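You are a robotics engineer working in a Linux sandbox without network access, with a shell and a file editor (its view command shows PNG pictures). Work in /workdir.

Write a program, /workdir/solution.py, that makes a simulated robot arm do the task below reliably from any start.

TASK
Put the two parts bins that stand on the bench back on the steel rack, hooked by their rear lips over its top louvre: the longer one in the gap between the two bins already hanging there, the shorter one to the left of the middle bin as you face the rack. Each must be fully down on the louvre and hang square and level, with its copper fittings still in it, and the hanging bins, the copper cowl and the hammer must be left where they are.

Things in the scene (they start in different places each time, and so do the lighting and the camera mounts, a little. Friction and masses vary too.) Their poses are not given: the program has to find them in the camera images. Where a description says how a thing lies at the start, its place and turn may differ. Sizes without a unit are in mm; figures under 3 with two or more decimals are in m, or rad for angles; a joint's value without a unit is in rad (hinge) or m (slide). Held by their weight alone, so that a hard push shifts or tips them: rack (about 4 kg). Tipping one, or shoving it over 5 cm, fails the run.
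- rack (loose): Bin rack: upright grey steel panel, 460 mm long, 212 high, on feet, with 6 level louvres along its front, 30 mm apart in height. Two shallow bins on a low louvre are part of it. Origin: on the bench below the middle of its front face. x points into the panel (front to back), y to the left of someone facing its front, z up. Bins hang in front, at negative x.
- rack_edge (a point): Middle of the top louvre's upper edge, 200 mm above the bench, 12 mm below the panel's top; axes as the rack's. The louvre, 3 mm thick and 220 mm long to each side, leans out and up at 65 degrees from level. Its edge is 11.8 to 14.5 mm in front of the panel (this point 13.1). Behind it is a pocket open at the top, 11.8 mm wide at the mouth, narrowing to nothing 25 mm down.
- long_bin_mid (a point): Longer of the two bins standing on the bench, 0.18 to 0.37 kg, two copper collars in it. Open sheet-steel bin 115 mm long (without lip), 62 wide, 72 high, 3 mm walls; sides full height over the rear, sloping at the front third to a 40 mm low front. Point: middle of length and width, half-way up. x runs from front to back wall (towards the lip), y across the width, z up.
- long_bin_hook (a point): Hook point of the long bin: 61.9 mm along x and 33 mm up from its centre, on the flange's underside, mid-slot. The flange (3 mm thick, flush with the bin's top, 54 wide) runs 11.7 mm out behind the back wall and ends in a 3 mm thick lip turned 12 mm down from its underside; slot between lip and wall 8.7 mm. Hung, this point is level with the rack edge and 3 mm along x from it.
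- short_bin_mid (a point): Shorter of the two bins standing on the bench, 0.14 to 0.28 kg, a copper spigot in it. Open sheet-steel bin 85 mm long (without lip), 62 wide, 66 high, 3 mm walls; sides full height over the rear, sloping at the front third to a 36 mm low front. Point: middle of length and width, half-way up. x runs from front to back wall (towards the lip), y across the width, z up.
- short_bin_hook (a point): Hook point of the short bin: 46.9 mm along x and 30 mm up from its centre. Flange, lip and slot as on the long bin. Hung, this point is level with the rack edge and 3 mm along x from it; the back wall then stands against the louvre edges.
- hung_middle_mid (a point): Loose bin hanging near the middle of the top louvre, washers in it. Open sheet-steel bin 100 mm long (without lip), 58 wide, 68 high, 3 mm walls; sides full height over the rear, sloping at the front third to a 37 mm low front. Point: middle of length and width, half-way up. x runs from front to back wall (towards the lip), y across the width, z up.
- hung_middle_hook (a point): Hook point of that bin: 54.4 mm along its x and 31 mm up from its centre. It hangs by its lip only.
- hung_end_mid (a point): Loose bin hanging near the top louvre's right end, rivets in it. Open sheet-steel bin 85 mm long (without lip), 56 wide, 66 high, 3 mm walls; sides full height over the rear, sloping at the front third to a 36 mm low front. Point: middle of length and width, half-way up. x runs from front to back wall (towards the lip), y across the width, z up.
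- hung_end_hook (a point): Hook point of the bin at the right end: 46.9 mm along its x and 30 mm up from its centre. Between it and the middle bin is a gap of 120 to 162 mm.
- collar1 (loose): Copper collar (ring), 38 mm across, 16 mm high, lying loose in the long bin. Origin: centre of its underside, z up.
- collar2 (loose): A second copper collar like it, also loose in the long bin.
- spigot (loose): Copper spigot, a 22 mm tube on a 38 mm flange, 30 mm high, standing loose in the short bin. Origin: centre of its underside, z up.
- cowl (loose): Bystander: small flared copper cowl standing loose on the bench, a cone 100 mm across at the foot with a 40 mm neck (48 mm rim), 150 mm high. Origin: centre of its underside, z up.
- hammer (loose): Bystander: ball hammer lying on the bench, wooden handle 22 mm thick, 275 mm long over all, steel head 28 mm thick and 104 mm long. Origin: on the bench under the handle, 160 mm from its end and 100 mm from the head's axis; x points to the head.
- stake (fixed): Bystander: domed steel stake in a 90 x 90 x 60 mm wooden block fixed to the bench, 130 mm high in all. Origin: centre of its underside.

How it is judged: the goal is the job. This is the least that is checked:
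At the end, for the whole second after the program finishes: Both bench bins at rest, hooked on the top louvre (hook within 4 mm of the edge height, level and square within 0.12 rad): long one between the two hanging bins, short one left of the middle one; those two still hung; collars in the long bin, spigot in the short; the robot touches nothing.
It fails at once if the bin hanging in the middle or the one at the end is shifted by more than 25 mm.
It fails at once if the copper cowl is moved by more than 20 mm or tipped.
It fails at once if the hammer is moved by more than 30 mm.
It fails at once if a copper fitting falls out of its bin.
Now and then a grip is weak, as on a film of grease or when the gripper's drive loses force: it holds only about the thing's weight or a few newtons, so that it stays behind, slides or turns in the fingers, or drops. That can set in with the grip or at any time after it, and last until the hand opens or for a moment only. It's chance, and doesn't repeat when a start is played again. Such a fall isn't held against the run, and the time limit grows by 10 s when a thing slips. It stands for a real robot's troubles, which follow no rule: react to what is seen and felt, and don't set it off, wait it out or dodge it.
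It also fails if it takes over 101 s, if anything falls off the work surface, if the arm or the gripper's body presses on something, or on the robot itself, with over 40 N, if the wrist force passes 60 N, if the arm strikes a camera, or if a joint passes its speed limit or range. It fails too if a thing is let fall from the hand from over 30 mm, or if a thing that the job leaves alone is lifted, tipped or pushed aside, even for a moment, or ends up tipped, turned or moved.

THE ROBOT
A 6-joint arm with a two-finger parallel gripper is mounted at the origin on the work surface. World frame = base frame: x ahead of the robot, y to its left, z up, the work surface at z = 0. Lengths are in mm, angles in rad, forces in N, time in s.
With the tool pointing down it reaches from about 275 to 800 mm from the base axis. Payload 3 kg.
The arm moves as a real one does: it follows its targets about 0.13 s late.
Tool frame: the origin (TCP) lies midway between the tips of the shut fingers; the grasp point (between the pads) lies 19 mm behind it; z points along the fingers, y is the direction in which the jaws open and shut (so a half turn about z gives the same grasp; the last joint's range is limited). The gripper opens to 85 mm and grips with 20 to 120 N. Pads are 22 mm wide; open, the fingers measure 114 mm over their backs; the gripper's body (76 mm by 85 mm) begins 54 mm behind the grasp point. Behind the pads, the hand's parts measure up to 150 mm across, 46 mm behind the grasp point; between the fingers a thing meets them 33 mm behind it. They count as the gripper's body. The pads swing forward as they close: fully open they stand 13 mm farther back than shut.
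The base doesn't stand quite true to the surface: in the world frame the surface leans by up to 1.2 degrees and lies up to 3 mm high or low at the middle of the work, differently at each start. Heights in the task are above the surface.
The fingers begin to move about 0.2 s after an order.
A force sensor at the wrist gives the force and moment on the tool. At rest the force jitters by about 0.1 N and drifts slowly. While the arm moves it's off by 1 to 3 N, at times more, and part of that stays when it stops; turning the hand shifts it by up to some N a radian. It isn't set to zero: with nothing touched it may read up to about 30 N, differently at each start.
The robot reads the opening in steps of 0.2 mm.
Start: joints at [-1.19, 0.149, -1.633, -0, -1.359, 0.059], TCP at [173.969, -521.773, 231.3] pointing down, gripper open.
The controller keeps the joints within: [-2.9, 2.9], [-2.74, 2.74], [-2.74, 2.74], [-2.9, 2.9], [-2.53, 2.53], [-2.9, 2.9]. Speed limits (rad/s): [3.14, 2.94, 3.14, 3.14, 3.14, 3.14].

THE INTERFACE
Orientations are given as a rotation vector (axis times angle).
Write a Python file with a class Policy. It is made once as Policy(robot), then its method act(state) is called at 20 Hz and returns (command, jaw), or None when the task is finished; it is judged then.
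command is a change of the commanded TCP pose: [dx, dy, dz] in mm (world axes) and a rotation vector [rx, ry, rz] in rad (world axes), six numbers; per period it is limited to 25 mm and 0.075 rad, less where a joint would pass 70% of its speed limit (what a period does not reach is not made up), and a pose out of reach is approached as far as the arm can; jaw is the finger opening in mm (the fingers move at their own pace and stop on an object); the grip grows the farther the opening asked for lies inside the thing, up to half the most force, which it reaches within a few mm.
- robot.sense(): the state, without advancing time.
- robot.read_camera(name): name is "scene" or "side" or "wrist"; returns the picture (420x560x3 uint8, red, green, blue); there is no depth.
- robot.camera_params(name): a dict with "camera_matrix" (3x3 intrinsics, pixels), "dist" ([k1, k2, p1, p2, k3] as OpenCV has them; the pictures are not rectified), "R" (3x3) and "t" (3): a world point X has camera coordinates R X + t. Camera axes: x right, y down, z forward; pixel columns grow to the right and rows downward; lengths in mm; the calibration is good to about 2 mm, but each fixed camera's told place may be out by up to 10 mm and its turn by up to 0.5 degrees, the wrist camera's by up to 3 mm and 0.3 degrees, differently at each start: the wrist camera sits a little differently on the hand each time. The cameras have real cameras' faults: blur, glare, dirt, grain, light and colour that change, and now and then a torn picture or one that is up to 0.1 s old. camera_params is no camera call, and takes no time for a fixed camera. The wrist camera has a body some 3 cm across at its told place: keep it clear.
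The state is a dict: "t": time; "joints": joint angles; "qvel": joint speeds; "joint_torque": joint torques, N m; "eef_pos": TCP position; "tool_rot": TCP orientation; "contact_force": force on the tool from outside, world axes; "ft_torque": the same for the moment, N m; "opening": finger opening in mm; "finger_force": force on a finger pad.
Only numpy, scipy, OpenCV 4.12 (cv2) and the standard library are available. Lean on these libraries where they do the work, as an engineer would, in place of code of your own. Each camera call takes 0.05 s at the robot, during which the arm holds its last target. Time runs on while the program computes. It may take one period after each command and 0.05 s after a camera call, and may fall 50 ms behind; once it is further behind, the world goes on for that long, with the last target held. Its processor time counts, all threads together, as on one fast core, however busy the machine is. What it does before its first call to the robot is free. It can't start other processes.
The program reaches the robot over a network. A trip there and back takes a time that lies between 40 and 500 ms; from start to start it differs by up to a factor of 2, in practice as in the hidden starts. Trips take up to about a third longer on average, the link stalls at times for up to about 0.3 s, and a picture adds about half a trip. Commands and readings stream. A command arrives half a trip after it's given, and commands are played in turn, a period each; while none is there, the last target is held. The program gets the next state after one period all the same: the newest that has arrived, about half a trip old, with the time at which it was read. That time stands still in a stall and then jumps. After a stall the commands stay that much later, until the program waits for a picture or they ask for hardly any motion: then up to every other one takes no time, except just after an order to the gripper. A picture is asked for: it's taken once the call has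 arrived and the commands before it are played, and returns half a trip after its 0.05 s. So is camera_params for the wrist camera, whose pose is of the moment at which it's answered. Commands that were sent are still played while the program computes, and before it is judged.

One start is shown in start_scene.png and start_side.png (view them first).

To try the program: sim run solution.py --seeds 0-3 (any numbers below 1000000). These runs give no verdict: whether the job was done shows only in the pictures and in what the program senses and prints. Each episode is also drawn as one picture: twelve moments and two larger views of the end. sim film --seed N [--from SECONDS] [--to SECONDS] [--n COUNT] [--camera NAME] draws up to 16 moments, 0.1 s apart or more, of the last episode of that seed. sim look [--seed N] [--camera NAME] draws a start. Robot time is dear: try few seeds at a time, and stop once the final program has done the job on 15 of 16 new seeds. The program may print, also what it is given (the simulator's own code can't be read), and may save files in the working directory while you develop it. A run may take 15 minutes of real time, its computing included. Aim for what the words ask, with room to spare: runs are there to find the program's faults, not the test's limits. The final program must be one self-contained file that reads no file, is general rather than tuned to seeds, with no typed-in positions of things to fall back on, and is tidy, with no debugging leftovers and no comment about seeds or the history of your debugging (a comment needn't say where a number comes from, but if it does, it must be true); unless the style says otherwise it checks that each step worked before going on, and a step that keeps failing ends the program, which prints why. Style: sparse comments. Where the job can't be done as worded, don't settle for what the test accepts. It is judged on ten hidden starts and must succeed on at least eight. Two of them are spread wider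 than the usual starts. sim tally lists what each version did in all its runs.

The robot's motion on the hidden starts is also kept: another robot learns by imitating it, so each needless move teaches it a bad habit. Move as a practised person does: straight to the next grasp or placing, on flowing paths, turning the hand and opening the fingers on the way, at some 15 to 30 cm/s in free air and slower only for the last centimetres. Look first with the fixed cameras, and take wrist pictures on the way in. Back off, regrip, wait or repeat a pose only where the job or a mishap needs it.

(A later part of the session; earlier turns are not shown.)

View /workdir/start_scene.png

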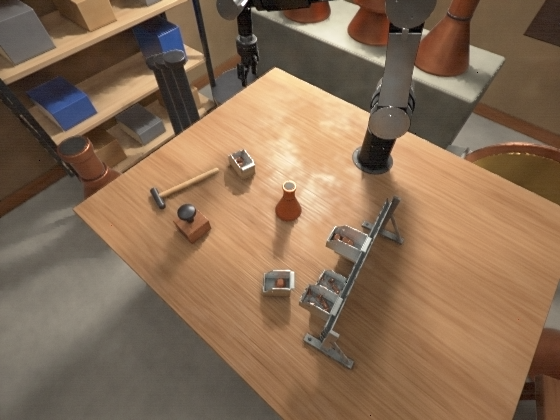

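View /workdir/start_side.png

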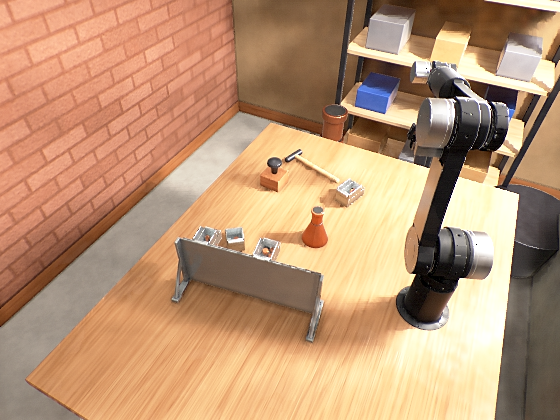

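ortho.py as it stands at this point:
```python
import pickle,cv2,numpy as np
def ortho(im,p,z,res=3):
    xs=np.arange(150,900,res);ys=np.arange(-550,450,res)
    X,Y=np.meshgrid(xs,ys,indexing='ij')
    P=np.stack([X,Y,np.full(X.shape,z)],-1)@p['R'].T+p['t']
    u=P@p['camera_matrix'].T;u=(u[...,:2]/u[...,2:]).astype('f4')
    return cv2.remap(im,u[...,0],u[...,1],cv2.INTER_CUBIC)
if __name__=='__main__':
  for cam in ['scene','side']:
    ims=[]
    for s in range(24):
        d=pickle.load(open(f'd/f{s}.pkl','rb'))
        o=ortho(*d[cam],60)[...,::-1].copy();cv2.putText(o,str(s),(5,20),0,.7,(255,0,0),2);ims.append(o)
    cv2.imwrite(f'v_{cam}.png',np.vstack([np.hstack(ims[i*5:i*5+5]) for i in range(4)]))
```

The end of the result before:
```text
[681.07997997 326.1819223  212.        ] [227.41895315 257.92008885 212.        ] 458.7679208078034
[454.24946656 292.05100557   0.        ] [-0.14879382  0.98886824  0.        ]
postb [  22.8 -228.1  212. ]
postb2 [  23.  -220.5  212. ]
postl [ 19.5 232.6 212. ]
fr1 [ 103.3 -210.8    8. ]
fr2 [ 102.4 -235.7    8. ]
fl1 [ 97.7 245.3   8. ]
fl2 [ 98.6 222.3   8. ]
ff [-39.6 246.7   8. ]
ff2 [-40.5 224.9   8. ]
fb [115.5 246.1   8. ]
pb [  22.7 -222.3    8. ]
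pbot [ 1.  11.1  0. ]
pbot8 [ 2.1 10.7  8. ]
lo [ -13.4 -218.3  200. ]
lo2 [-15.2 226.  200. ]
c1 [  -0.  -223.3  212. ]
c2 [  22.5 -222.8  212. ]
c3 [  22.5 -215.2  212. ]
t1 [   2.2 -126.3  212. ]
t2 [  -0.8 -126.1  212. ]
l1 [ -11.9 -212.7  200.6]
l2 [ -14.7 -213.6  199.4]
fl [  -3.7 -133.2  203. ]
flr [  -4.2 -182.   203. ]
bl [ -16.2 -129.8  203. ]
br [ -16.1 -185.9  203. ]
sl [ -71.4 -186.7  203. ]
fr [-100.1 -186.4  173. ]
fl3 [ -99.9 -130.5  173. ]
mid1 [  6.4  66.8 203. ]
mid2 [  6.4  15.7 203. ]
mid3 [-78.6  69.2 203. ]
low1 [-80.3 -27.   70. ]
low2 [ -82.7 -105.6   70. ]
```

```bash
cd /workdir; cat > vis.py <<'E'
from collections import namedtuple

import cv2
import numpy as np
from scipy.ndimage import maximum_filter
from scipy.spatial import ConvexHull
from scipy.spatial.transform import Rotation

cv2.setNumThreads(1)

WALL = 3.0
FLANGE = 11.7
EDGE_X, EDGE_Z = -13.1, 200.0
HUNG_HOOK_X = EDGE_X + 3.0


def pose(x=0.0, y=0.0, z=0.0, yaw=0.0, pitch=0.0, roll=0.0):
    ca, sa, cb, sb, cc, sc = (f(a) for a in (yaw, pitch, roll) for f in (np.cos, np.sin))
    return np.array([[ca * cb, ca * sb * sc - sa * cc, ca * sb * cc + sa * sc, x],
                     [sa * cb, sa * sb * sc + ca * cc, sa * sb * cc - ca * sc, y],
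                     [-sb, cb * sc, cb * cc, z],
                     [0.0, 0.0, 0.0, 1.0]])


def coords(T):
    return np.r_[T[:3, 3], Rotation.from_matrix(T[:3, :3]).as_euler('ZYX')]


def apply(T, points):
    return points @ T[:3, :3].T + T[:3, 3]


def wrap(angle):
    return (angle + np.pi) % (2 * np.pi) - np.pi


inv = np.linalg.inv


# ---------------------------------------------------------------- shapes

def prism(profile, y0, y1):
    return np.array([(x, y, z) for x, z in profile for y in (y0, y1)], float)


def box(x0, x1, y0, y1, z0, z1):
    return prism([(x0, z0), (x1, z0), (x1, z1), (x0, z1)], y0, y1)


def mirrored(shapes):
    return [np.array(s, float) * (1, sign, 1) for s in shapes for sign in (1, -1)]


class Shape:
    """Polylines that show as edges in a picture, and convex solids that hide them."""

    def __init__(self, lines, solids):
        self.segments = [np.array(l[i:i + 2], float) for l in lines for i in range(len(l) - 1)]
        self.planes = np.tile([0.0, 0.0, 1.0, -1e6], (len(solids), 8, 1))
        for planes, corners in zip(self.planes, solids):
            faces = np.unique(ConvexHull(corners).equations.round(5), axis=0)
            planes[:len(faces)] = faces
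        self.cache = {}

    def samples(self, step):
        if step not in self.cache:
            points, tangents = [], []
            for a, b in self.segments:
                length = np.linalg.norm(b - a)
                n = int(round(length / step))
                points += [a + (b - a) * (i + 0.5) / n for i in range(n)]
                tangents += [(b - a) / length] * n
            self.cache[step] = np.array(points), np.array(tangents)
        return self.cache[step]

    def hides(self, points, eye):
        depth = points @ self.planes[..., :3].reshape(-1, 3).T + self.planes[..., 3].ravel() + 0.3
        rate = (eye - points) @ self.planes[..., :3].reshape(-1, 3).T + 1e-9
        cross = -depth / rate
        shape = (len(points), *self.planes.shape[:2])
        enter = np.where(rate < 0, cross, 0.0).reshape(shape).max(2)
        leave = np.where(rate > 0, cross, 1.0).reshape(shape).min(2)
        return (enter < leave).any(1)


class Bin(Shape):
    """Origin in the middle of the underside, x towards the lip."""

    def __init__(self, name, length, width, height, front):
        self.name, self.length, self.width, self.height = name, length, width, height
        a, b, h, f = length / 2, width / 2, height, front
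        ai, bi, knee, tip, fw = a - WALL, b - WALL, -length / 6, a + FLANGE, b - 4
        self.hook = pose(a + 4.4, 0, h - WALL)
        lines = mirrored([
            [(a, fw, h), (a, b, h), (knee, b, h), (-ai, b, f), (-a, b, f), (-a, 0, f)],
            [(ai, 0, h), (ai, bi, h), (knee, bi, h), (-ai, bi, f), (-ai, 0, f)],
            [(a, fw, h), (tip, fw, h), (tip, 0, h)],
            [(tip, fw, h), (tip, fw, h - 15), (tip, 0, h - 15)],
            [(a, 0, 0), (a, b, 0), (-a, b, 0), (-a, 0, 0)],
            [(ai, 0, WALL), (ai, bi, WALL), (-ai, bi, WALL), (-ai, 0, WALL)],
            [(a, b, 0), (a, b, h)], [(-a, b, 0), (-a, b, f)]])
        solids = mirrored([prism([(-a, 0), (a, 0), (a, h), (knee, h), (-ai, f), (-a, f)], bi, b)])
        solids += [box(-a, a, -b, b, 0, WALL), box(-a, -ai, -b, b, 0, f), box(ai, a, -b, b, 0, h),
                   box(ai, tip, -fw, fw, h - WALL, h), box(tip - WALL, tip, -fw, fw, h - 15, h)]
        super().__init__(lines, solids)

    def hung(self, y):
        """Pose in the rack's frame when hanging at y."""
        return pose(HUNG_HOOK_X - self.hook[0, 3], y, EDGE_Z - self.hook[2, 3])


LONG = Bin('long', 115, 62, 72, 40)
SHORT = Bin('short', 85, 62, 66, 36)
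MIDDLE = Bin('middle', 100, 58, 68, 37)
END = Bin('end', 85, 56, 66, 36)

RACK = Shape(
    mirrored([
        [(0, 0, 212), (0, 230, 212), (23, 230, 212), (23, 222, 212), (3, 222, 212), (3, 0, 212)],
        [(-11.8, 0, 200.6), (-11.8, 220, 200.6), (0, 220, 175.3)],
        [(-14.5, 0, 199.4), (-14.5, 220, 199.4)],
        [(0, 230, 212), (0, 230, 8)], [(23, 230, 212), (23, 230, 8)], [(23, 222, 212), (23, 222, 8)],
        [(3, 0, 4), (3, 217, 4)],
        [(-42, 217, 6), (-42, 241, 6), (102, 241, 6), (102, 217, 6), (-42, 217, 6)]]),
    [box(0, 3, -230, 230, 4, 212), box(-13, 0, -220, 220, 40, 170),
     prism([(-11.8, 200.6), (-14.5, 199.4), (0, 168.3), (0, 175.3)], -220, 220)]
    + mirrored([box(0, 23, 222, 230, 6, 212)]))


def rack_parts(q):
    """q: the rack's six pose coordinates, then the y of the middle and of the end bin."""
    T = pose(*q[:6])
    return [(RACK, T), (MIDDLE, T @ MIDDLE.hung(q[6])), (END, T @ END.hung(q[7]))]


# ---------------------------------------------------------------- pictures

def lookup(image, uv):
    uv = np.asarray(uv, np.float32)
    flat = uv.reshape(len(uv), -1, 2)
    return cv2.remap(image, flat, None, cv2.INTER_LINEAR).reshape(uv.shape[:-1] + image.shape[2:])


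def blur(image, sigma):
    return cv2.GaussianBlur(image, (0, 0), sigma)


def edge_field(image, sigma):
    """Per pixel, edge strength (0 to 1) times (cos, sin) of twice the angle of the edge's normal."""
    gx, gy = cv2.Sobel(image, -1, 1, 0, scale=1 / 8), cv2.Sobel(image, -1, 0, 1, scale=1 / 8)
    xx, yy, xy = (blur(cv2.transform(g, np.ones((1, image.shape[2]))), sigma) for g in (gx * gx, gy * gy, gx * gy))
    floor = 0.03 ** 2 + 3 * np.median((xx + yy)[::4, ::4])
    return np.dstack([xx - yy, 2 * xy]) / (xx + yy + floor)[..., None].astype(np.float32)


def doubled(normals):
    nx, ny = normals[..., 0], normals[..., 1]
    return np.stack([nx * nx - ny * ny, 2 * nx * ny], -1)


class View:
    """One picture with its calibration. `screens` are posed shapes that only block the sight."""

    def __init__(self, image, params, T, step, screens=()):
        self.K, self.dist, self.T = params['camera_matrix'], params['dist'], T
        self.eye, self.step, self.screens = inv(T)[:3, 3], step, list(screens)
        self.size = np.array(image.shape[1::-1])
        if np.any(self.dist):
            image = cv2.undistort(image, self.K, self.dist)
        self.image = image
        log = np.log(blur(image.astype(np.float32), 0.7) + 12)
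        self.warmth = log[..., 0] - log[..., 2]
        self.features = np.dstack([log.mean(2), 1.2 * blur(self.warmth, 0.6)])
        self.field = edge_field(self.features, 0.6)

    def project(self, points):
        p = apply(self.T, points) @ self.K.T
        return p[..., :2] / np.maximum(p[..., 2:], 1.0)

    def visible(self, parts, others=()):
        """For each part, the edge points (in its own frame) in sight; then all their normals in the picture."""
        kept, normals = [], []
        for shape, T in parts:
            local, tangents = shape.samples(self.step)
            points = apply(T, local)
            uv = self.project(points)
            along = self.project(points + tangents @ T[:3, :3].T) - uv
            span = np.linalg.norm(along, axis=1)
            keep = np.flatnonzero(((uv > 4) & (uv < self.size - 5)).all(1) & (span > 0.3 * np.median(span)))
            for other, To in [*parts, *others, *self.screens]:
                back = inv(To)
                keep = keep[~other.hides(apply(back, points[keep]), apply(back, self.eye))]
            kept.append(local[keep])
            normals.append(along[keep, ::-1] * (1, -1) / span[keep, None])
        return kept, np.vstack(normals)

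    def place(self, parts, kept):
        return self.project(np.vstack([apply(T, p) for (_, T), p in zip(parts, kept)]))

    def support(self, parts, others=(), shifts=((0, 0),), field=None):
        """Summed edge response under the parts' outline for each shift in pixels, and the point count."""
        kept, normals = self.visible(parts, others)
        if not len(normals):
            return np.zeros(len(shifts)), 1
        uv = self.place(parts, kept)[:, None] + np.asarray(shifts)
        found = lookup(self.field if field is None else field, uv)
        return np.einsum('psc,pc->s', found, doubled(normals)), len(normals)

    def score(self, parts, others=()):
        total, count = self.support(parts, others)
        return total[0] / max(count, 30)


def fit(views, build, start, spread, widths, others=(), prior=None):
    """Draws the outline of build(q) onto the pictures' edges, searching ever more narrowly (pixels)."""
    q, spread = np.array(start, float), np.asarray(spread, float)
    prior = q.copy() if prior is None else prior
    free = np.flatnonzero(spread)
    for width in widths:
        offsets = np.linspace(-2.5, 2.5, 21) * width
        bell = np.exp(-0.5 * (offsets / width) ** 2)
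        terms = []
        for view in views:
            kept, normals = view.visible(build(q), others)
            if len(normals):
                uv = view.place(build(q), kept)
                nudged = [view.place(build(q + 0.01 * spread * (np.arange(len(q)) == i)), kept) for i in free]
                terms.append((view, kept, normals, 100 * np.einsum('ipc,pc->pi', nudged - uv, normals)))
        for _ in range(4):
            lhs, rhs = np.eye(len(free)), (prior - q)[free] / spread[free]
            for view, kept, normals, slope in terms:
                line = view.place(build(q), kept)[:, None] + offsets[:, None] * normals[:, None]
                response = np.einsum('psc,pc->ps', lookup(view.field, line), doubled(normals))
                votes = np.maximum(response, 0) ** 2 * bell
                weight = votes.sum(1) / bell.sum() / (1 + width)
                miss = votes @ offsets / (votes.sum(1) + 1e-9)
                lhs += slope.T * weight @ slope
                rhs += 1.5 * slope.T @ (weight * miss)
            q[free] += np.linalg.solve(lhs, rhs) * spread[free]
    return q


def fixed_view(image, params):
    T = np.eye(4)
    T[:3, :3], T[:3, 3] = params['R'], params['t']
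    return View(image, params, T, 7.0)


# ---------------------------------------------------------------- finding things from afar

CELL = 5.0
PLAN = np.stack(np.meshgrid(np.arange(50, 900, CELL), np.arange(-650, 700, CELL)), -1)


def from_above(view, image, z):
    """The picture as a plan (columns x, rows y) of things at height z."""
    uv = view.project(np.dstack([PLAN, np.full(PLAN.shape[:2], z)])).astype(np.float32)
    return cv2.remap(image, uv, None, cv2.INTER_LINEAR, borderMode=cv2.BORDER_REPLICATE)


def peaks(values, size, count):
    index = np.argwhere(values == maximum_filter(values, size, mode='nearest'))
    return index[np.argsort(-values[tuple(index.T)])[:count]]


def pixel_shifts(reach, step=1):
    r = np.arange(-reach, reach + 1, step)
    return np.stack(np.meshgrid(r, r), -1).reshape(-1, 2)


def slid(view, point, shift):
    """The level displacement of a point that moves its image by shift."""
    uv = view.project(point + np.array([[0, 0, 0], [1, 0, 0], [0, 1, 0]]))
    return np.linalg.solve((uv[1:] - uv[0]).T, shift)


def rack_guesses(views):
    """Places where all cameras see a line as long as the rack's top, at its height."""
    plans = [blur(edge_field(from_above(v, v.features, 206), 0.6), 1.5) for v in views]
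    yaws = np.radians(np.arange(0, 180, 3))
    scores = []
    for yaw in yaws:
        normal = np.array([np.cos(yaw), np.sin(yaw)])
        line = np.zeros((97, 97), np.float32)
        end = 225 / CELL * np.array([-normal[1], normal[0]])
        cv2.line(line, np.int32((48 - end).round()), np.int32((48 + end).round()), 1.0)
        response = np.min([p @ doubled(normal).astype(np.float32) for p in plans], 0)
        scores.append(cv2.filter2D(response, -1, line / line.sum(), borderType=cv2.BORDER_CONSTANT))
    scores = np.array(scores)
    return [(*PLAN[r, c], yaws[scores[:, r, c].argmax()]) for r, c in peaks(scores.max(0), 21, 3)]


def slide_hung(view, q, reach=None):
    """The best places along the louvre for the two hanging bins."""
    T = pose(*q[:6])
    ys = np.arange(-200, 90, 3.0)
    response = []
    for shape in (MIDDLE, END):
        response.append([view.score([(shape, T @ shape.hung(y))], [(RACK, T)]) for y in ys])
    gap = ys[:, None] - ys - (MIDDLE.width + END.width) / 2
    return ys, np.add.outer(*response) - 9.0 * ((gap < 110) | (gap > 172))


def find_rack(views):
    """The rack's coordinates as each camera sees them."""
    soft = [blur(v.field, 1.0) for v in views]
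    best = (-np.inf,)
    for x, y, yaw in rack_guesses(views):
        for turn in (0, np.pi):
            total, found = 0, []
            for view, field in zip(views, soft):
                grid = np.stack(np.meshgrid(np.arange(-24, 25, 4), np.arange(-60, 61, 5)), -1).reshape(-1, 2)
                options = []
                for a in yaw + turn + np.radians([-2, 0, 2]):
                    T = pose(x, y, 0, a)
                    moves = grid @ T[:2, :2].T
                    kept, normals = view.visible([(RACK, T)])
                    uv = view.project(apply(T, kept[0])[:, None] + np.c_[moves, 0 * moves[:, 0]])
                    s = np.einsum('psc,pc->s', lookup(field, uv), doubled(normals)) / len(normals)
                    options.append((s.max(), np.r_[(x, y) + moves[s.argmax()], 0, a, 0, 0]))
                score, q = max(options, key=lambda o: o[0])
                total += score
                found.append(q)
            best = max(best, (total, found), key=lambda b: b[0])
    found = [fit([v], lambda q: [(RACK, pose(*q))], q, (20, 20, 0, 0.05, 0, 0), (2, 1.2))
             for v, q in zip(views, best[1])]
    slides = [slide_hung(v, q) for v, q in zip(views, found)]
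    total = sum(blur(s, 1.0) for _, s in slides)
    hung = slides[0][0][list(np.unravel_index(total.argmax(), total.shape))]
    return [fit([v], rack_parts, np.r_[q, hung], (20, 20, 0, 0.05, 0, 0, 4, 4), (1.5, 1))
            for v, q in zip(views, found)]
E
cat > dev.py <<'E'
import pickle,time,numpy as np,cv2
def draw(v,parts,f=3,crop=None,others=(),col=(0,255,0)):
    im=cv2.resize(v.image[...,::-1],None,fx=f,fy=f,interpolation=cv2.INTER_CUBIC)
    if parts:
      k,n=v.visible(parts,others)
      for u in v.place(parts,k): cv2.circle(im,tuple(np.int32(((u+.5)*f-.5)*16)),12,col,-1,cv2.LINE_AA,4)
    if crop: im=im[int(crop[1]*f):int(crop[3]*f),int(crop[0]*f):int(crop[2]*f)]
    return im
def tile(ims,n,name='v.png'):
    ims=list(ims)
    while len(ims)%n: ims.append(ims[0]*0)
    cv2.imwrite(name,np.vstack([np.hstack(ims[i:i+n]) for i in range(0,len(ims),n)]))
E
cat > t1.py <<'E'
from vis import *; from dev import *
np.set_printoptions(precision=1,suppress=True,linewidth=200)
ims=[]
for s in range(24):
    d=pickle.load(open(f'd/f{s}.pkl','rb'));t=time.time()
    vs=[fixed_view(*d[c]) for c in('scene','side')]
    qs=find_rack(vs)
    print(s,'%.2f'%(time.time()-t),*[np.r_[q[:2],np.degrees(q[3]),q[6:],100*v.score(rack_parts(q))] for v,q in zip(vs,qs)])
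    if s<6: ims+=[draw(vs[0],rack_parts(qs[0]),2,(250,170,460,410)),draw(vs[1],rack_parts(qs[1]),2,(140,170,350,410))]
tile(ims,4)
E
OMP_NUM_THREADS=1 python3 t1.py
```

View /workdir/v.png

```text
0 0.74 [ 458.4  377.    97.5   39.3 -161.3   55. ] [ 468.1  378.6   97.6   38.3 -156.8   72.8]
1 0.70 [ 462.9  421.4  116.3   24.9 -179.8   67.7] [ 452.5  421.3  116.9   25.7 -177.8   78. ]
2 0.70 [ 441.9  298.3   99.4   29.6 -166.6   63.2] [ 460.4  302.    98.8   33.  -166.    74.3]
3 0.71 [ 425.   366.   109.6   26.2 -174.5   62.4] [ 425.5  368.5  108.1   29.2 -176.5   70.1]
4 0.75 [ 520.5  255.5   99.1   23.2 -172.9   62.7] [ 530.6  262.6   99.2   27.1 -164.9   51.5]
5 0.69 [ 482.3  370.1  103.4   29.6 -157.5   58.1] [ 491.9  372.2  103.3   31.6 -154.7   64.3]
6 0.71 [ 464.3  380.8  105.1   33.  -179.3   53.5] [ 470.2  380.8  105.2   30.2 -177.7   63.5]
7 0.69 [ 435.1  410.   101.9   39.1 -167.9   61.7] [ 449.4  407.8  102.    38.3 -168.9   72.3]
8 0.70 [ 464.1  219.8  113.2   23.5 -171.9   57.8] [ 448.3  213.3  113.6   25.6 -171.1   72.9]
9 0.67 [ 481.2  344.9  113.    35.6 -171.1   62. ] [ 482.   361.1  114.1   38.8 -164.5   69.3]
10 0.68 [ 546.4  234.4  100.    20.9 -161.6   62.8] [ 544.1  241.6  101.2   21.3 -158.3   66.2]
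11 0.68 [ 447.5  251.6   98.    35.5 -166.9   62.7] [ 462.8  259.3   98.1   39.8 -164.6   68.7]
12 0.68 [ 396.7  416.6  101.    20.1 -161.9   61.6] [ 393.6  427.7  101.2   24.9 -159.8   73.5]
13 0.64 [ 542.8  328.8  102.5   36.2 -160.9   62.2] [ 544.1  328.1  103.3   39.7 -155.5   70.6]
14 0.67 [ 438.8  400.   115.1   29.3 -166.1   60.1] [ 445.3  397.8  114.9   32.6 -164.1   72.3]
15 0.69 [ 465.6  259.3   98.1   22.  -157.4   61.8] [ 464.   264.7   98.3   26.  -154.4   70.7]
16 0.68 [ 500.2  339.6  104.3   18.3 -163.2   48.6] [ 509.   324.9  104.9   23.5 -160.3   67.3]
17 0.68 [ 436.7  213.6  104.7   25.9 -179.3   55.6] [ 436.9  202.7  104.9   27.5 -178.2   52. ]
18 0.68 [ 483.7  255.1   98.5   30.  -173.3   59.9] [ 482.5  261.8   98.6   34.7 -172.    68.7]
19 0.67 [ 408.6  434.5   98.9   33.1 -160.3   61.9] [ 431.1  432.7   98.3   34.9 -160.5   71.4]
20 0.66 [ 461.5  343.1  107.6   18.6 -169.4   62.5] [ 464.5  349.5  107.4   19.5 -169.8   70.6]
21 0.71 [ 541.9  304.3   99.1   36.3 -167.9   47.5] [ 534.9  314.3   99.6   40.7 -158.4   47.1]
22 0.67 [ 494.1  208.6  110.4   34.8 -172.    60.5] [ 497.9  208.3  111.2   37.9 -167.    76. ]
23 0.69 [ 461.6  280.2   99.3   33.  -170.2   59.3] [ 461.5  278.2  100.    36.1 -167.1   65.8]
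```

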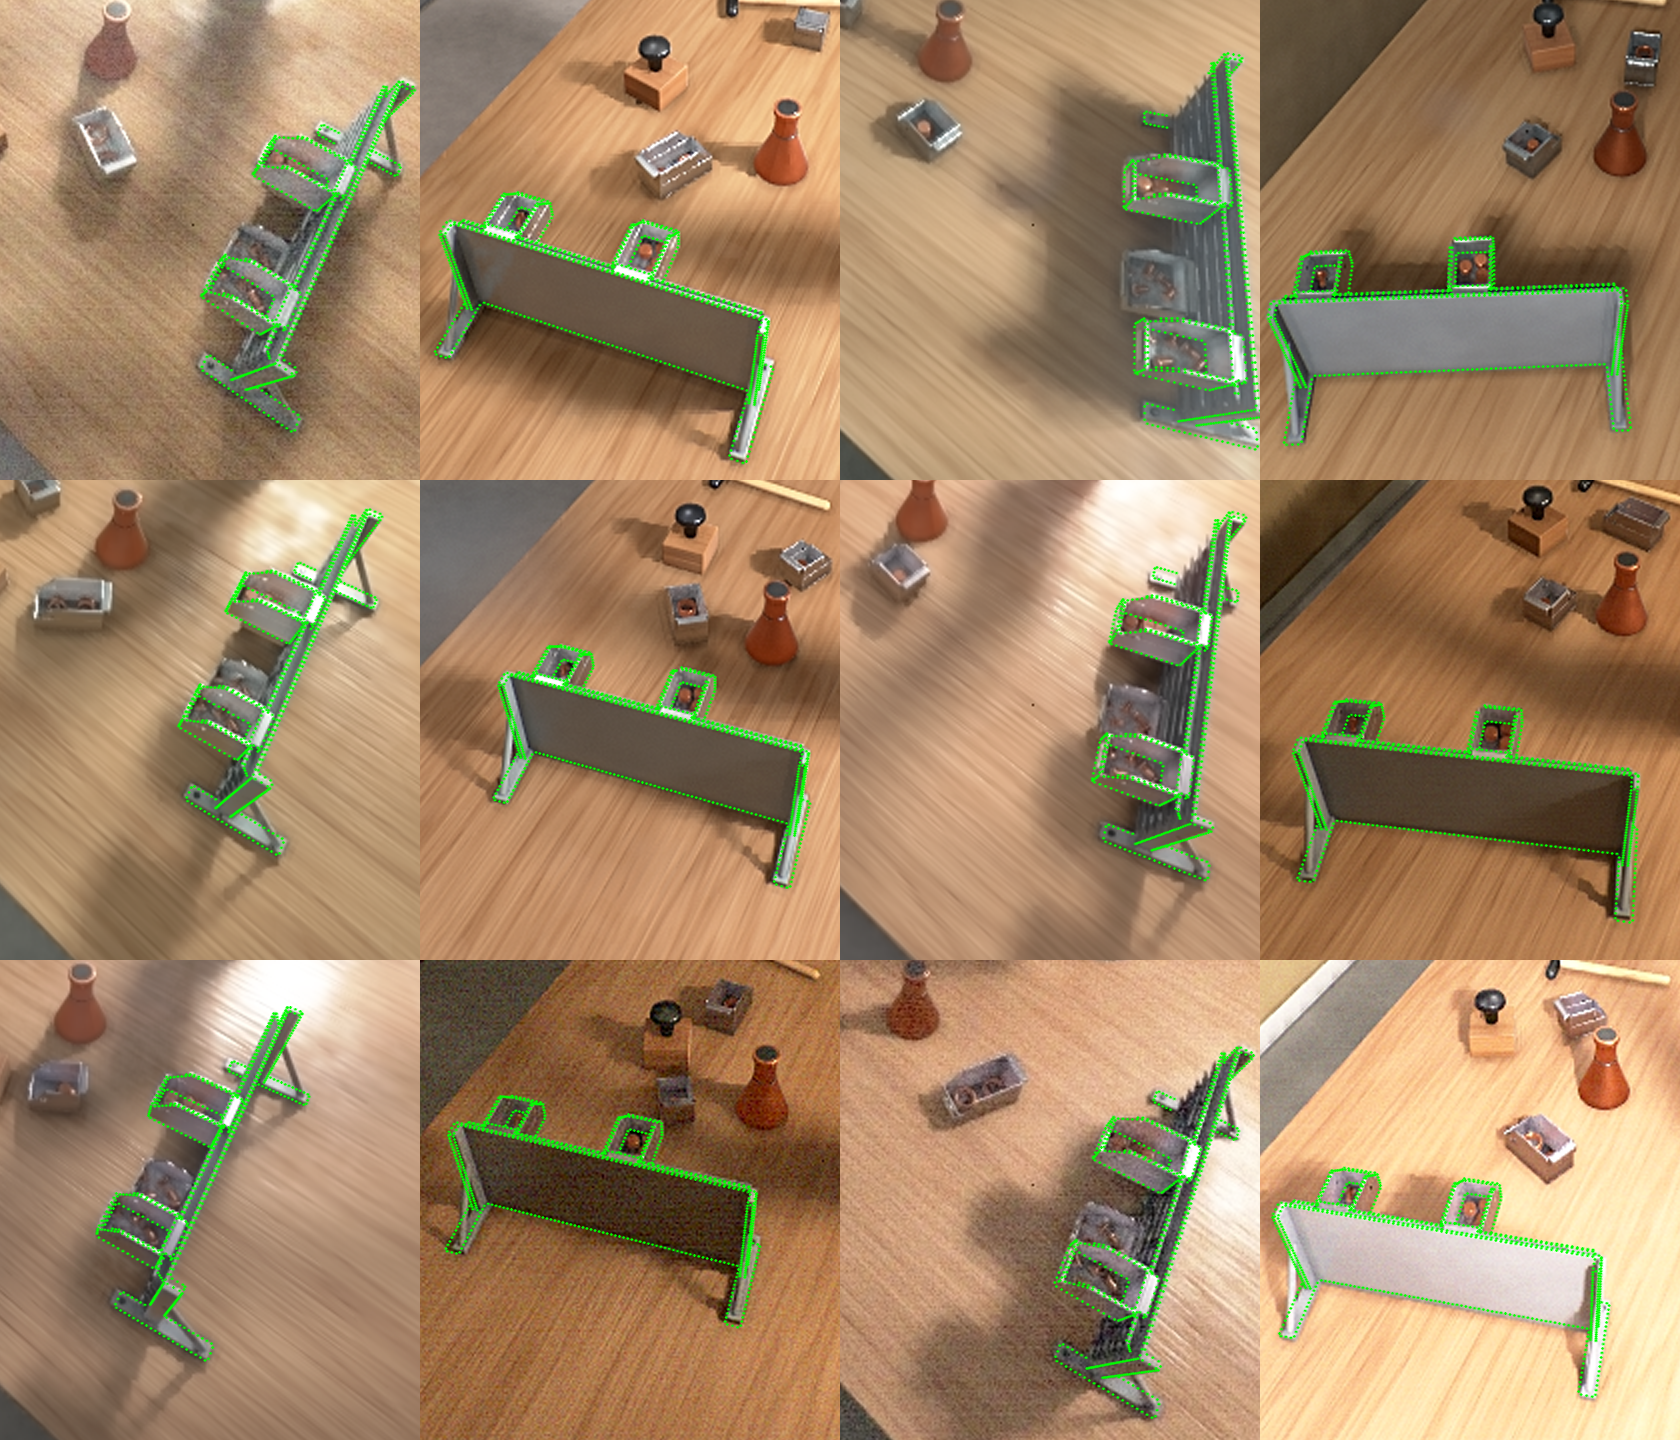

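```bash
cd /workdir; python3 - <<'E'
s=open('vis.py').read()
s=s.replace('''        self.planes = np.tile([0.0, 0.0, 1.0, -1e6], (len(solids), 8, 1))
        for planes, corners in zip(self.planes, solids):
            faces = np.unique(ConvexHull(corners).equations.round(5), axis=0)
            planes[:len(faces)] = faces
''','''        hulls = [np.unique(ConvexHull(s).equations.round(4), axis=0) for s in solids]
        self.planes = np.array([np.resize(h, (max(map(len, hulls)), 4)) for h in hulls])
''')
s=s.replace('''

def rack_parts''','''
COWL = Shape([ring(50, 1), ring(24, 150), ring(18, 150)],
             [np.vstack([ring(49, 0), ring(20, 100)]), np.vstack([ring(20, 100), ring(24, 150)])])
STAKE = Shape([ring(34, 114)] + mirrored([[(45, 0, z), (45, 45, z), (-45, 45, z), (-45, 0, z)] for z in (0, 60)]
                                         + [[(x, 45, 0), (x, 45, 60)] for x in (45, -45)]),
              [box(-45, 45, -45, 45, 0, 60), np.vstack([ring(12, 60), ring(30, 114)])])


def rack_parts''')
s=s.replace('''def mirrored''','''def ring(radius, z):
    a = np.linspace(0, 2 * np.pi, 13)
    return np.c_[radius * np.cos(a), radius * np.sin(a), np.full(len(a), z)]


def mirrored''')
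s+='''

def align(views, racks):
    """Shifts the fixed cameras so that they agree on where the rack stands."""
    mean = np.mean(racks, 0)
    for view, q in zip(views, racks):
        view.T = view.T @ pose(*(q[:2] - mean[:2]))
        view.eye = inv(view.T)[:3, 3]
    return mean


def contrast(view, image, z, others):
    """Plan of how far a quantity stands out from the bench around it; zero where the sight is blocked."""
    plan = from_above(view, image, z)
    level = cv2.medianBlur(np.clip(plan * 40 + 30, 0, 255).astype(np.uint8), 51)
    clear = np.ones(view.size[::-1], np.float32)
    for shape, T in others:
        outline = cv2.convexHull(np.int32(view.project(apply(T, shape.samples(view.step)[0]))))
        cv2.fillConvexPoly(clear, outline, 0.0)
    return (plan - (level - 29.5) / 40) * from_above(view, clear, z)


def spots(plan, count):
    reach = np.linalg.norm(PLAN, axis=2)
    return [PLAN[r, c] for r, c in peaks(blur(plan, 3.5) * ((reach > 250) & (reach < 850)), 13, count)]


def match(views, shape, spot, yaws, others):
    """Score and (x, y, yaw) of a shape standing near a spot, for each yaw."""
    grid = pixel_shifts(32, 4).astype(float)
    found = []
    for yaw in yaws:
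        parts = [(shape, pose(*spot, 0, yaw))]
        total, count = 0, 0
        for view in views:
            uv = view.project(np.c_[spot + np.vstack([grid, (0, 0)]), np.full(len(grid) + 1, 50)])
            s, n = view.support(parts, others, uv[:-1] - uv[-1])
            total, count = total + maximum_filter(s.reshape(17, 17), 3).ravel() + 0.1 * s, count + 1.1 * n
        found.append((total.max() / (count + 40), np.r_[spot + grid[total.argmax()], yaw]))
    return found


def settle(views, shape, guess, others):
    """Fits a standing shape in each fixed picture on its own; returns the score and the mean (x, y, yaw)."""
    total, fits, counts = 0, [], []
    for view in views:
        build = lambda q: [(shape, pose(q[0], q[1], 0, q[2]))]
        q = fit([view], build, guess, (5, 5, 0.06), (1.5, 1), others)
        s, n = view.support(build(q), others)
        total += s[0]
        fits.append(q)
        counts.append(n)
    return total / (sum(counts) + 40), np.average(fits, 0, counts)


def best_of(found):
    return max(found, key=lambda f: f[0])


def find_bystanders(views, rack):
    red = sum(contrast(v, v.features[..., 1], 40, rack) for v in views)
    dark = np.min([-contrast(v, v.features[..., 0], 115, []) for v in views], 0)
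    parts = []
    for shape, places, yaws in ((COWL, spots(red, 3), [0]), (STAKE, spots(dark, 5), np.radians(range(0, 90, 10)))):
        score, q = best_of([f for spot in places for f in match(views, shape, spot, yaws, rack)])
        parts.append((shape, pose(q[0], q[1], 0, q[2])))
        DBG.append(score)
    return parts

DBG=[]
def find_bins(views, shapes, others):
    """Score and (x, y, yaw) of each of the given bins, standing on the bench."""
    grey = sum(np.maximum(-contrast(v, v.warmth, 45, others), 0) for v in views)
    yaws = np.radians(range(0, 360, 12))
    rough = []
    for spot in spots(grey, 5):
        rough.append((*best_of(match(views, SHORT, spot, yaws[::2], others)), spot))
    options = {shape: [] for shape in shapes}
    for _, q, spot in sorted(rough, key=lambda r: -r[0])[:3]:
        for shape in shapes:
            found = match(views, shape, (spot + q[:2]) / 2, yaws, others)
            values = np.array([f[0] for f in found])
            tops = np.flatnonzero(values == maximum_filter(values, 7, mode='wrap'))
            for i in tops[np.argsort(-values[tops])[:2]]:
                options[shape].append(settle(views, shape, found[i][1], others))
    DBG.append(options)
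    apart = lambda pick: len(pick) < 2 or np.linalg.norm(pick[0][1][:2] - pick[1][1][:2]) > 60
    return max(filter(apart, product(*options.values())), key=lambda pick: sum(f[0] for f in pick))
'''
s=s.replace('from collections import namedtuple','from itertools import product')
open('vis.py','w').write(s)
E
cat > t2.py <<'E'
from vis import *; from dev import *
np.set_printoptions(precision=0,suppress=True,linewidth=200)
ims=[];res={}
for s in range(24):
    d=pickle.load(open(f'd/f{s}.pkl','rb'));t=time.time()
    vs=[fixed_view(*d[c]) for c in('scene','side')]
    q=align(vs,find_rack(vs));rack=rack_parts(q);t1=time.time()
    by=find_bystanders(vs,rack);t2=time.time()
    b=find_bins(vs,[LONG,SHORT],rack+by)
    print(s,'%.2f %.2f'%(t2-t1,time.time()-t2),'%.2f %.2f'%tuple(DBG[-3:-1]),*[('%.2f'%sc,x*[1,1,57.3]) for sc,x in b],[sorted([int(100*f[0]) for f in o])[::-1] for o in DBG[-1].values()])
    parts=[(sh,pose(x[0],x[1],0,x[2])) for sh,(_,x) in zip([LONG,SHORT],b)]
    res[s]=(q,[T for _,T in by],[x for _,x in b])
    ims+=[draw(vs[0],parts+by,1.6,(160,130,370,330))[:315,:330]]
tile(ims,5);pickle.dump(res,open('d/res.pkl','wb'))
E
OMP_NUM_THREADS=1 python3 t2.py
```

View /workdir/v.png

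```text
0 0.16 1.04 0.30 0.46 ('0.46', array([526.,  42.,  60.])) ('0.37', array([ 448., -425.,   97.])) [[45, 32, 27, 23, 22, 19], [37, 34, 31, 25, 23, 23]]
1 0.15 1.12 0.62 0.47 ('0.53', array([ 432., -306.,  106.])) ('0.47', array([533.,   6.,  82.])) [[53, 53, 38, 38, 31, 21], [47, 41, 41, 41, 40, 35]]
2 0.15 1.06 0.58 0.50 ('0.50', array([571., -34., 128.])) ('0.41', array([ 410., -249.,   62.])) [[50, 33, 29, 28, 27, 23], [41, 35, 32, 27, 27, 25]]
3 0.14 1.11 0.60 0.47 ('0.50', array([ 463., -380.,  169.])) ('0.40', array([ 524., -104.,   84.])) [[49, 30, 29, 27, 25, 18], [40, 34, 28, 26, 25, 25]]
4 0.16 1.17 0.55 0.25 ('0.40', array([ 554., -306.,   94.])) ('0.34', array([546., -32., 120.])) [[40, 28, 23, 20, 20, 17], [33, 27, 26, 25, 20, 15]]
5 0.15 1.19 0.51 0.35 ('0.48', array([486.,  57., 156.])) ('0.44', array([ 550., -293.,   49.])) [[48, 48, 34, 31, 30, 23], [43, 35, 34, 27, 27, 26]]
6 0.16 1.22 0.53 0.49 ('0.47', array([ 535., -165.,  146.])) ('0.39', array([ 506., -299.,  107.])) [[46, 29, 25, 21, 18, 10], [39, 26, 26, 26, 18, 8]]
7 0.15 1.14 0.38 0.52 ('0.50', array([ 460., -300.,  118.])) ('0.49', array([614.,  10., 179.])) [[50, 36, 31, 30, 27, 25], [48, 37, 34, 33, 26, 25]]
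8 0.16 1.05 0.57 0.49 ('0.49', array([ 434., -399.,   99.])) ('0.43', array([532., -14., 131.])) [[49, 30, 29, 21, 20, 19], [42, 37, 37, 30, 27, 25]]
9 0.17 1.23 0.61 0.46 ('0.48', array([615., -65., 146.])) ('0.37', array([ 494., -214.,  143.])) [[48, 47, 28, 28, 28, 18], [37, 30, 30, 29, 29, 25]]
10 0.16 1.06 0.57 0.52 ('0.52', array([ 446., -235.,  170.])) ('0.33', array([517.,  52., 168.])) [[51, 33, 24, 23, 1, -15], [35, 32, 31, 29, 24, 18]]
11 0.18 1.10 0.61 0.45 ('0.52', array([ 373., -408.,  147.])) ('0.49', array([515.,  36., 118.])) [[51, 42, 34, 26, 26, 20], [48, 34, 32, 30, 29, 27]]
12 0.17 1.21 0.57 0.49 ('0.52', array([559.,  55., 105.])) ('0.46', array([ 446., -420.,   70.])) [[51, 51, 36, 36, 34, 26], [45, 41, 41, 37, 37, 31]]
13 0.16 1.13 0.60 0.46 ('0.49', array([505., -67.,  97.])) ('0.38', array([ 437., -363.,  109.])) [[49, 35, 28, 23, 22, 20], [38, 34, 34, 27, 26, 22]]
14 0.15 1.23 0.57 0.39 ('0.48', array([ 605., -197.,  110.])) ('0.46', array([508.,  67.,  84.])) [[48, 48, 33, 32, 30, 26], [46, 38, 37, 35, 35, 29]]
15 0.15 1.05 0.60 0.44 ('0.49', array([ 559., -239.,  159.])) ('0.46', array([527., -83., 169.])) [[49, 34, 30, 30, 22, 14], [46, 32, 29, 28, 18, 18]]
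16 0.16 1.21 0.42 0.42 ('0.44', array([530.,  42., 178.])) ('0.41', array([ 458., -227.,   83.])) [[44, 32, 31, 25, 16, 13], [40, 34, 31, 26, 15, 14]]
17 0.15 0.98 0.46 0.44 ('0.49', array([ 402., -236.,   46.])) ('0.43', array([669., -42.,  61.])) [[49, 31, 29, 28, 26, 24], [43, 38, 36, 30, 28, 22]]
18 0.18 1.10 0.56 0.49 ('0.50', array([ 396., -367.,   47.])) ('0.46', array([668.,  -3., 130.])) [[49, 35, 34, 26, 19, 0], [46, 37, 34, 32, 24, 20]]
19 0.15 1.24 0.60 0.49 ('0.45', array([ 354., -372.,  122.])) ('0.36', array([521.,  13., 169.])) [[44, 30, 28, 28, 25, 24], [36, 31, 29, 27, 27, 26]]
20 0.16 1.24 0.59 0.43 ('0.43', array([ 595., -205.,  155.])) ('0.44', array([ 413., -332.,   49.])) [[43, 37, 30, 29, 27, 26], [43, 29, 29, 29, 27, 25]]
21 0.17 1.27 0.44 0.40 ('0.32', array([ 592., -109.,  133.])) ('0.37', array([ 456., -292.,   86.])) [[32, 27, 26, 25, 20, 19], [37, 27, 24, 20, 19, 15]]
22 0.16 1.09 0.56 0.51 ('0.39', array([ 394., -273.,  146.])) ('0.42', array([705.,  28., 167.])) [[38, 29, 25, 23, 13, 10], [41, 30, 29, 26, 26, 24]]
23 0.19 1.33 0.60 0.53 ('0.42', array([540.,   9.,  95.])) ('0.43', array([ 491., -410.,  145.])) [[42, 42, 31, 27, 27, 22], [42, 30, 30, 29, 29, 25]]
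```

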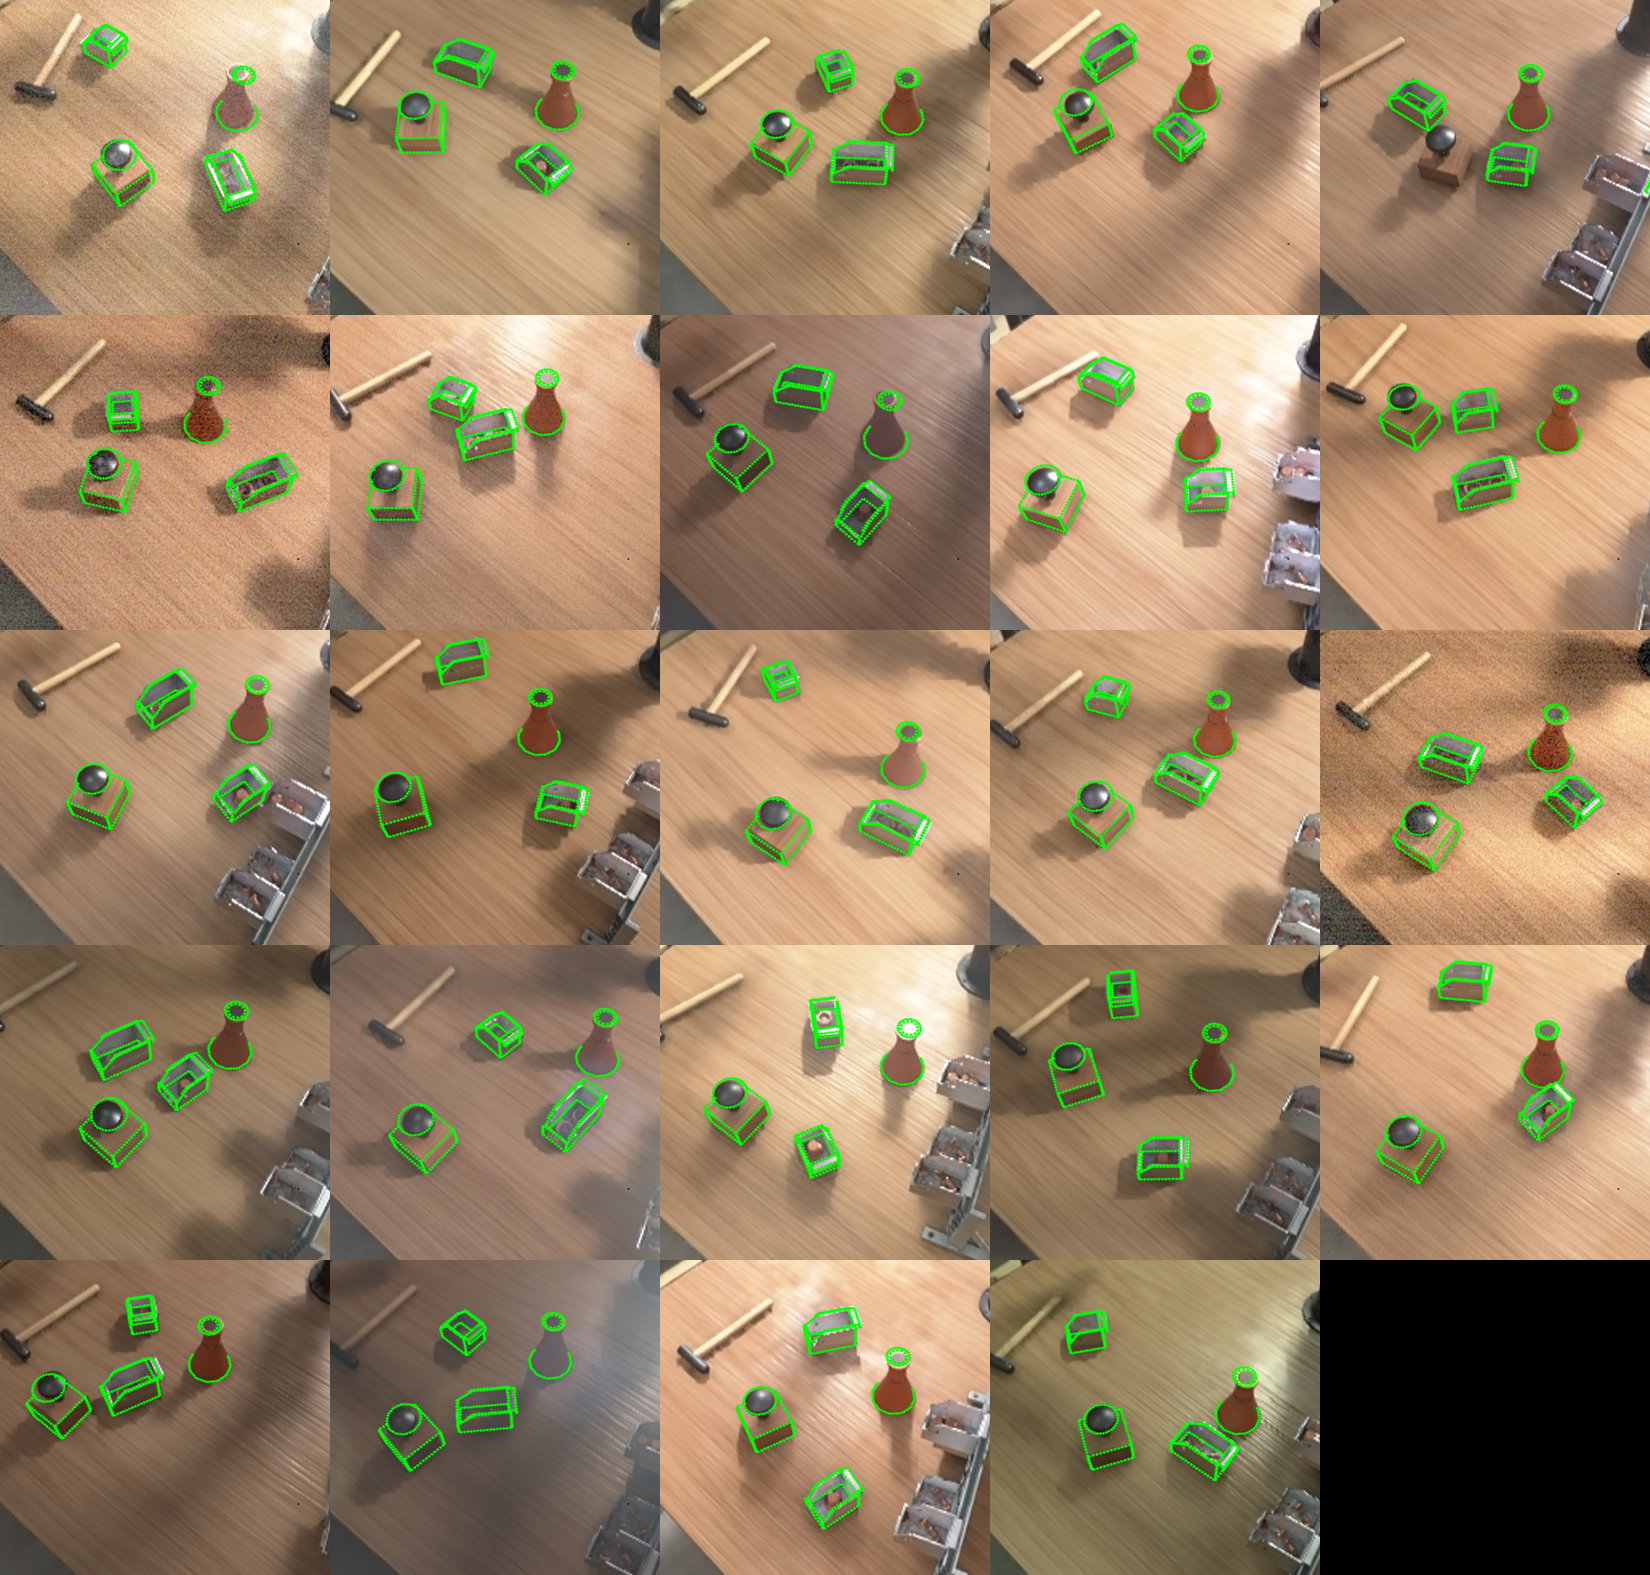

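```bash
cd /workdir; cat > t3.py <<'E'
from vis import *; from dev import *
np.set_printoptions(precision=0,suppress=True,linewidth=200)
res=pickle.load(open('d/res.pkl','rb'))
for s,(q,by,b) in res.items():
    for i,x in enumerate(b):
        T=inv(pose(x[0],x[1],0,x[2]));o=b[1-i]
        print(s,'LS'[i],'q6 %4.0f'%np.degrees(x[2]-np.arctan2(x[1],x[0])),'rel %4.0f'%np.degrees(x[2]-q[3]),'cowl',(T@by[0])[:2,3],'stake',(T@by[1])[:2,3],'other',apply(T,np.r_[o[:2],0])[:2],'inrack',apply(inv(pose(*q[:6])),np.r_[x[:2],0])[:2], 'cowl in rack',(inv(pose(*q[:6]))@by[0])[:2,3])
E
python3 t3.py
```

```text
0 L q6   56 rel  -37 cowl [-163.   86.] stake [ -81. -210.] other [-443. -164.] inrack [-341.  -17.] cowl in rack [-419.  150.]
0 S q6  141 rel   -0 cowl [375.  30.] stake [ 261. -256.] other [ 452. -137.] inrack [-794.  121.] cowl in rack [-419.  150.]
1 L q6  142 rel  -10 cowl [249. -26.] stake [  -2. -196.] other [ 270. -184.] inrack [-639.  348.] cowl in rack [-398.  278.]
1 S q6   81 rel  -35 cowl [-85. 136.] stake [-243. -123.] other [-322.   56.] inrack [-405.  118.] cowl in rack [-398.  278.]
2 L q6  131 rel   29 cowl [ 94. 144.] stake [-171.   39.] other [-72. 259.] inrack [-349.  -66.] cowl in rack [-336.  106.]
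2 S q6   93 rel  -37 cowl [173. 104.] stake [ 161. -180.] other [266. -40.] inrack [-536.  128.] cowl in rack [-336.  106.]
3 L q6  209 rel   60 cowl [ 109. -215.] stake [-153. -126.] other [  -8. -283.] inrack [-720.  206.] cowl in rack [-479.  194.]
3 S q6   95 rel  -25 cowl [-59. 122.] stake [-167. -133.] other [-281.   30.] inrack [-478.   59.] cowl in rack [-479.  194.]
4 L q6  123 rel   -5 cowl [224. 143.] stake [587. 162.] other [273. -12.] inrack [-562.   61.] cowl in rack [-327.  185.]
4 S q6  123 rel   21 cowl [ 22. 162.] stake [358.  22.] other [-242.  128.] inrack [-291.   26.] cowl in rack [-327.  185.]
5 L q6  149 rel   53 cowl [-36. 197.] stake [-291.  123.] other [-202.  294.] inrack [-305.   74.] cowl in rack [-483.  165.]
5 S q6   77 rel  -55 cowl [ 43. 187.] stake [189. -34.] other [220. 280.] inrack [-661.   92.] cowl in rack [-483.  165.]
6 L q6  164 rel   41 cowl [150.  30.] stake [-215.  -87.] other [-51. 127.] inrack [-545.   78.] cowl in rack [-451.  199.]
6 S q6  138 rel    2 cowl [217.  51.] stake [   8. -270.] other [120. -67.] inrack [-666.  140.] cowl in rack [-451.  199.]
7 L q6  151 rel   16 cowl [216. -80.] stake [ -78. -210.] other [ 201. -282.] inrack [-697.  129.] cowl in rack [-468.  112.]
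7 S q6  178 rel   77 cowl [184.  84.] stake [-71. 279.] other [151. 311.] inrack [-426.  -85.] cowl in rack [-468.  112.]
8 L q6  141 rel  -15 cowl [283. -39.] stake [  98. -332.] other [ 365. -156.] inrack [-556.  265.] cowl in rack [-293.  156.]
8 S q6  133 rel   18 cowl [ -7. 143.] stake [-320.   -6.] other [-225.  327.] inrack [-242.   22.] cowl in rack [-293.  156.]
9 L q6  152 rel   32 cowl [200. 101.] stake [-124.  201.] other [ 16. 192.] inrack [-436.   44.] cowl in rack [-321.  237.]
9 S q6  167 rel   30 cowl [188. -82.] stake [-141.    3.] other [  -7. -193.] inrack [-525.  215.] cowl in rack [-321.  237.]
10 L q6  197 rel   69 cowl [ 131. -160.] stake [-258. -125.] other [ -18. -295.] inrack [-447.  185.] cowl in rack [-250.  250.]
10 S q6  162 rel   67 cowl [145. 140.] stake [-245.  163.] other [  9. 296.] inrack [-178.   62.] cowl in rack [-250.  250.]
11 L q6  194 rel   49 cowl [ 136. -256.] stake [-196. -371.] other [ 125. -448.] inrack [-645.  174.] cowl in rack [-363.  107.]
11 S q6  114 rel   20 cowl [-83. 174.] stake [-319.  -86.] other [-325.  334.] inrack [-226.  -29.] cowl in rack [-363.  107.]
12 L q6  100 rel    4 cowl [-43. 152.] stake [-199. -122.] other [-429.  233.] inrack [-392.  -90.] cowl in rack [-445.   59.]
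12 S q6  113 rel  -31 cowl [361. 158.] stake [ 393. -155.] other [484.  59.] inrack [-836.  112.] cowl in rack [-445.   59.]
13 L q6  104 rel   -6 cowl [  1. 142.] stake [-102. -171.] other [-286.  103.] inrack [-377.  126.] cowl in rack [-361.  267.]
13 S q6  149 rel    6 cowl [289. -21.] stake [ 123. -306.] other [ 258. -160.] inrack [-650.  258.] cowl in rack [-361.  267.]
14 L q6  128 rel   -5 cowl [199. 110.] stake [  38. -183.] other [281.   1.] inrack [-609.  104.] cowl in rack [-401.  197.]
14 S q6   77 rel  -31 cowl [-122.   62.] stake [-139. -272.] other [-252. -124.] inrack [-329.   81.] cowl in rack [-401.  197.]
15 L q6  182 rel   61 cowl [228. -95.] stake [ -91. -168.] other [  85. -134.] inrack [-509.  -21.] cowl in rack [-315.  131.]
15 S q6  178 rel   71 cowl [147.  14.] stake [-179.   -3.] other [-61. 146.] inrack [-351.  -13.] cowl in rack [-315.  131.]
16 L q6  173 rel   73 cowl [174.  61.] stake [-237.  197.] other [ 61. 272.] inrack [-287.   48.] cowl in rack [-295.  232.]
16 S q6  109 rel  -22 cowl [201. 129.] stake [  99. -291.] other [276. -39.] inrack [-530.  186.] cowl in rack [-295.  232.]
17 L q6   77 rel  -58 cowl [138. 160.] stake [ 215. -216.] other [324. -59.] inrack [-420.  147.] cowl in rack [-211.  112.]
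17 S q6   65 rel  -44 cowl [-123.  260.] stake [-145. -123.] other [-298.  141.] inrack [-302. -161.] cowl in rack [-211.  112.]
18 L q6   89 rel  -52 cowl [244. 189.] stake [ 240. -113.] other [451.  53.] inrack [-605.  179.] cowl in rack [-307.  103.]
18 S q6  130 rel   32 cowl [112. 221.] stake [-188.  192.] other [-102.  443.] inrack [-286. -144.] cowl in rack [-307.  103.]
19 L q6  169 rel   24 cowl [ 223. -218.] stake [ -27. -465.] other [ 236. -347.] inrack [-787.  186.] cowl in rack [-495.   76.]
19 S q6  167 rel   70 cowl [84. 99.] stake [-267.  108.] other [ 87. 410.] inrack [-431.  -37.] cowl in rack [-495.   76.]
20 L q6  174 rel   47 cowl [198.  -7.] stake [-158.   27.] other [110. 193.] inrack [-565.   40.] cowl in rack [-426.  181.]
20 S q6   87 rel  -59 cowl [167. 140.] stake [ 233. -211.] other [216. -52.] inrack [-632.  252.] cowl in rack [-426.  181.]
21 L q6  144 rel   34 cowl [164. 135.] stake [-154.  -47.] other [-40. 225.] inrack [-422.   15.] cowl in rack [-361.  218.]
21 S q6  118 rel  -14 cowl [203.  90.] stake [ 124. -267.] other [ 193. -122.] inrack [-580.  179.] cowl in rack [-361.  218.]
22 L q6  180 rel   35 cowl [ 107. -200.] stake [-189. -215.] other [ -87. -424.] inrack [-414.  266.] cowl in rack [-212.  164.]
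22 S q6  164 rel   56 cowl [261. 141.] stake [-21. 232.] other [232. 366.] inrack [-242. -131.] cowl in rack [-212.  164.]
23 L q6   94 rel   -5 cowl [  8. 130.] stake [-174. -104.] other [-414.   84.] inrack [-279.  -32.] cowl in rack [-261.   97.]
23 S q6  185 rel   45 cowl [ 306. -294.] stake [  10. -304.] other [ 201. -371.] inrack [-685.   87.] cowl in rack [-261.   97.]
```

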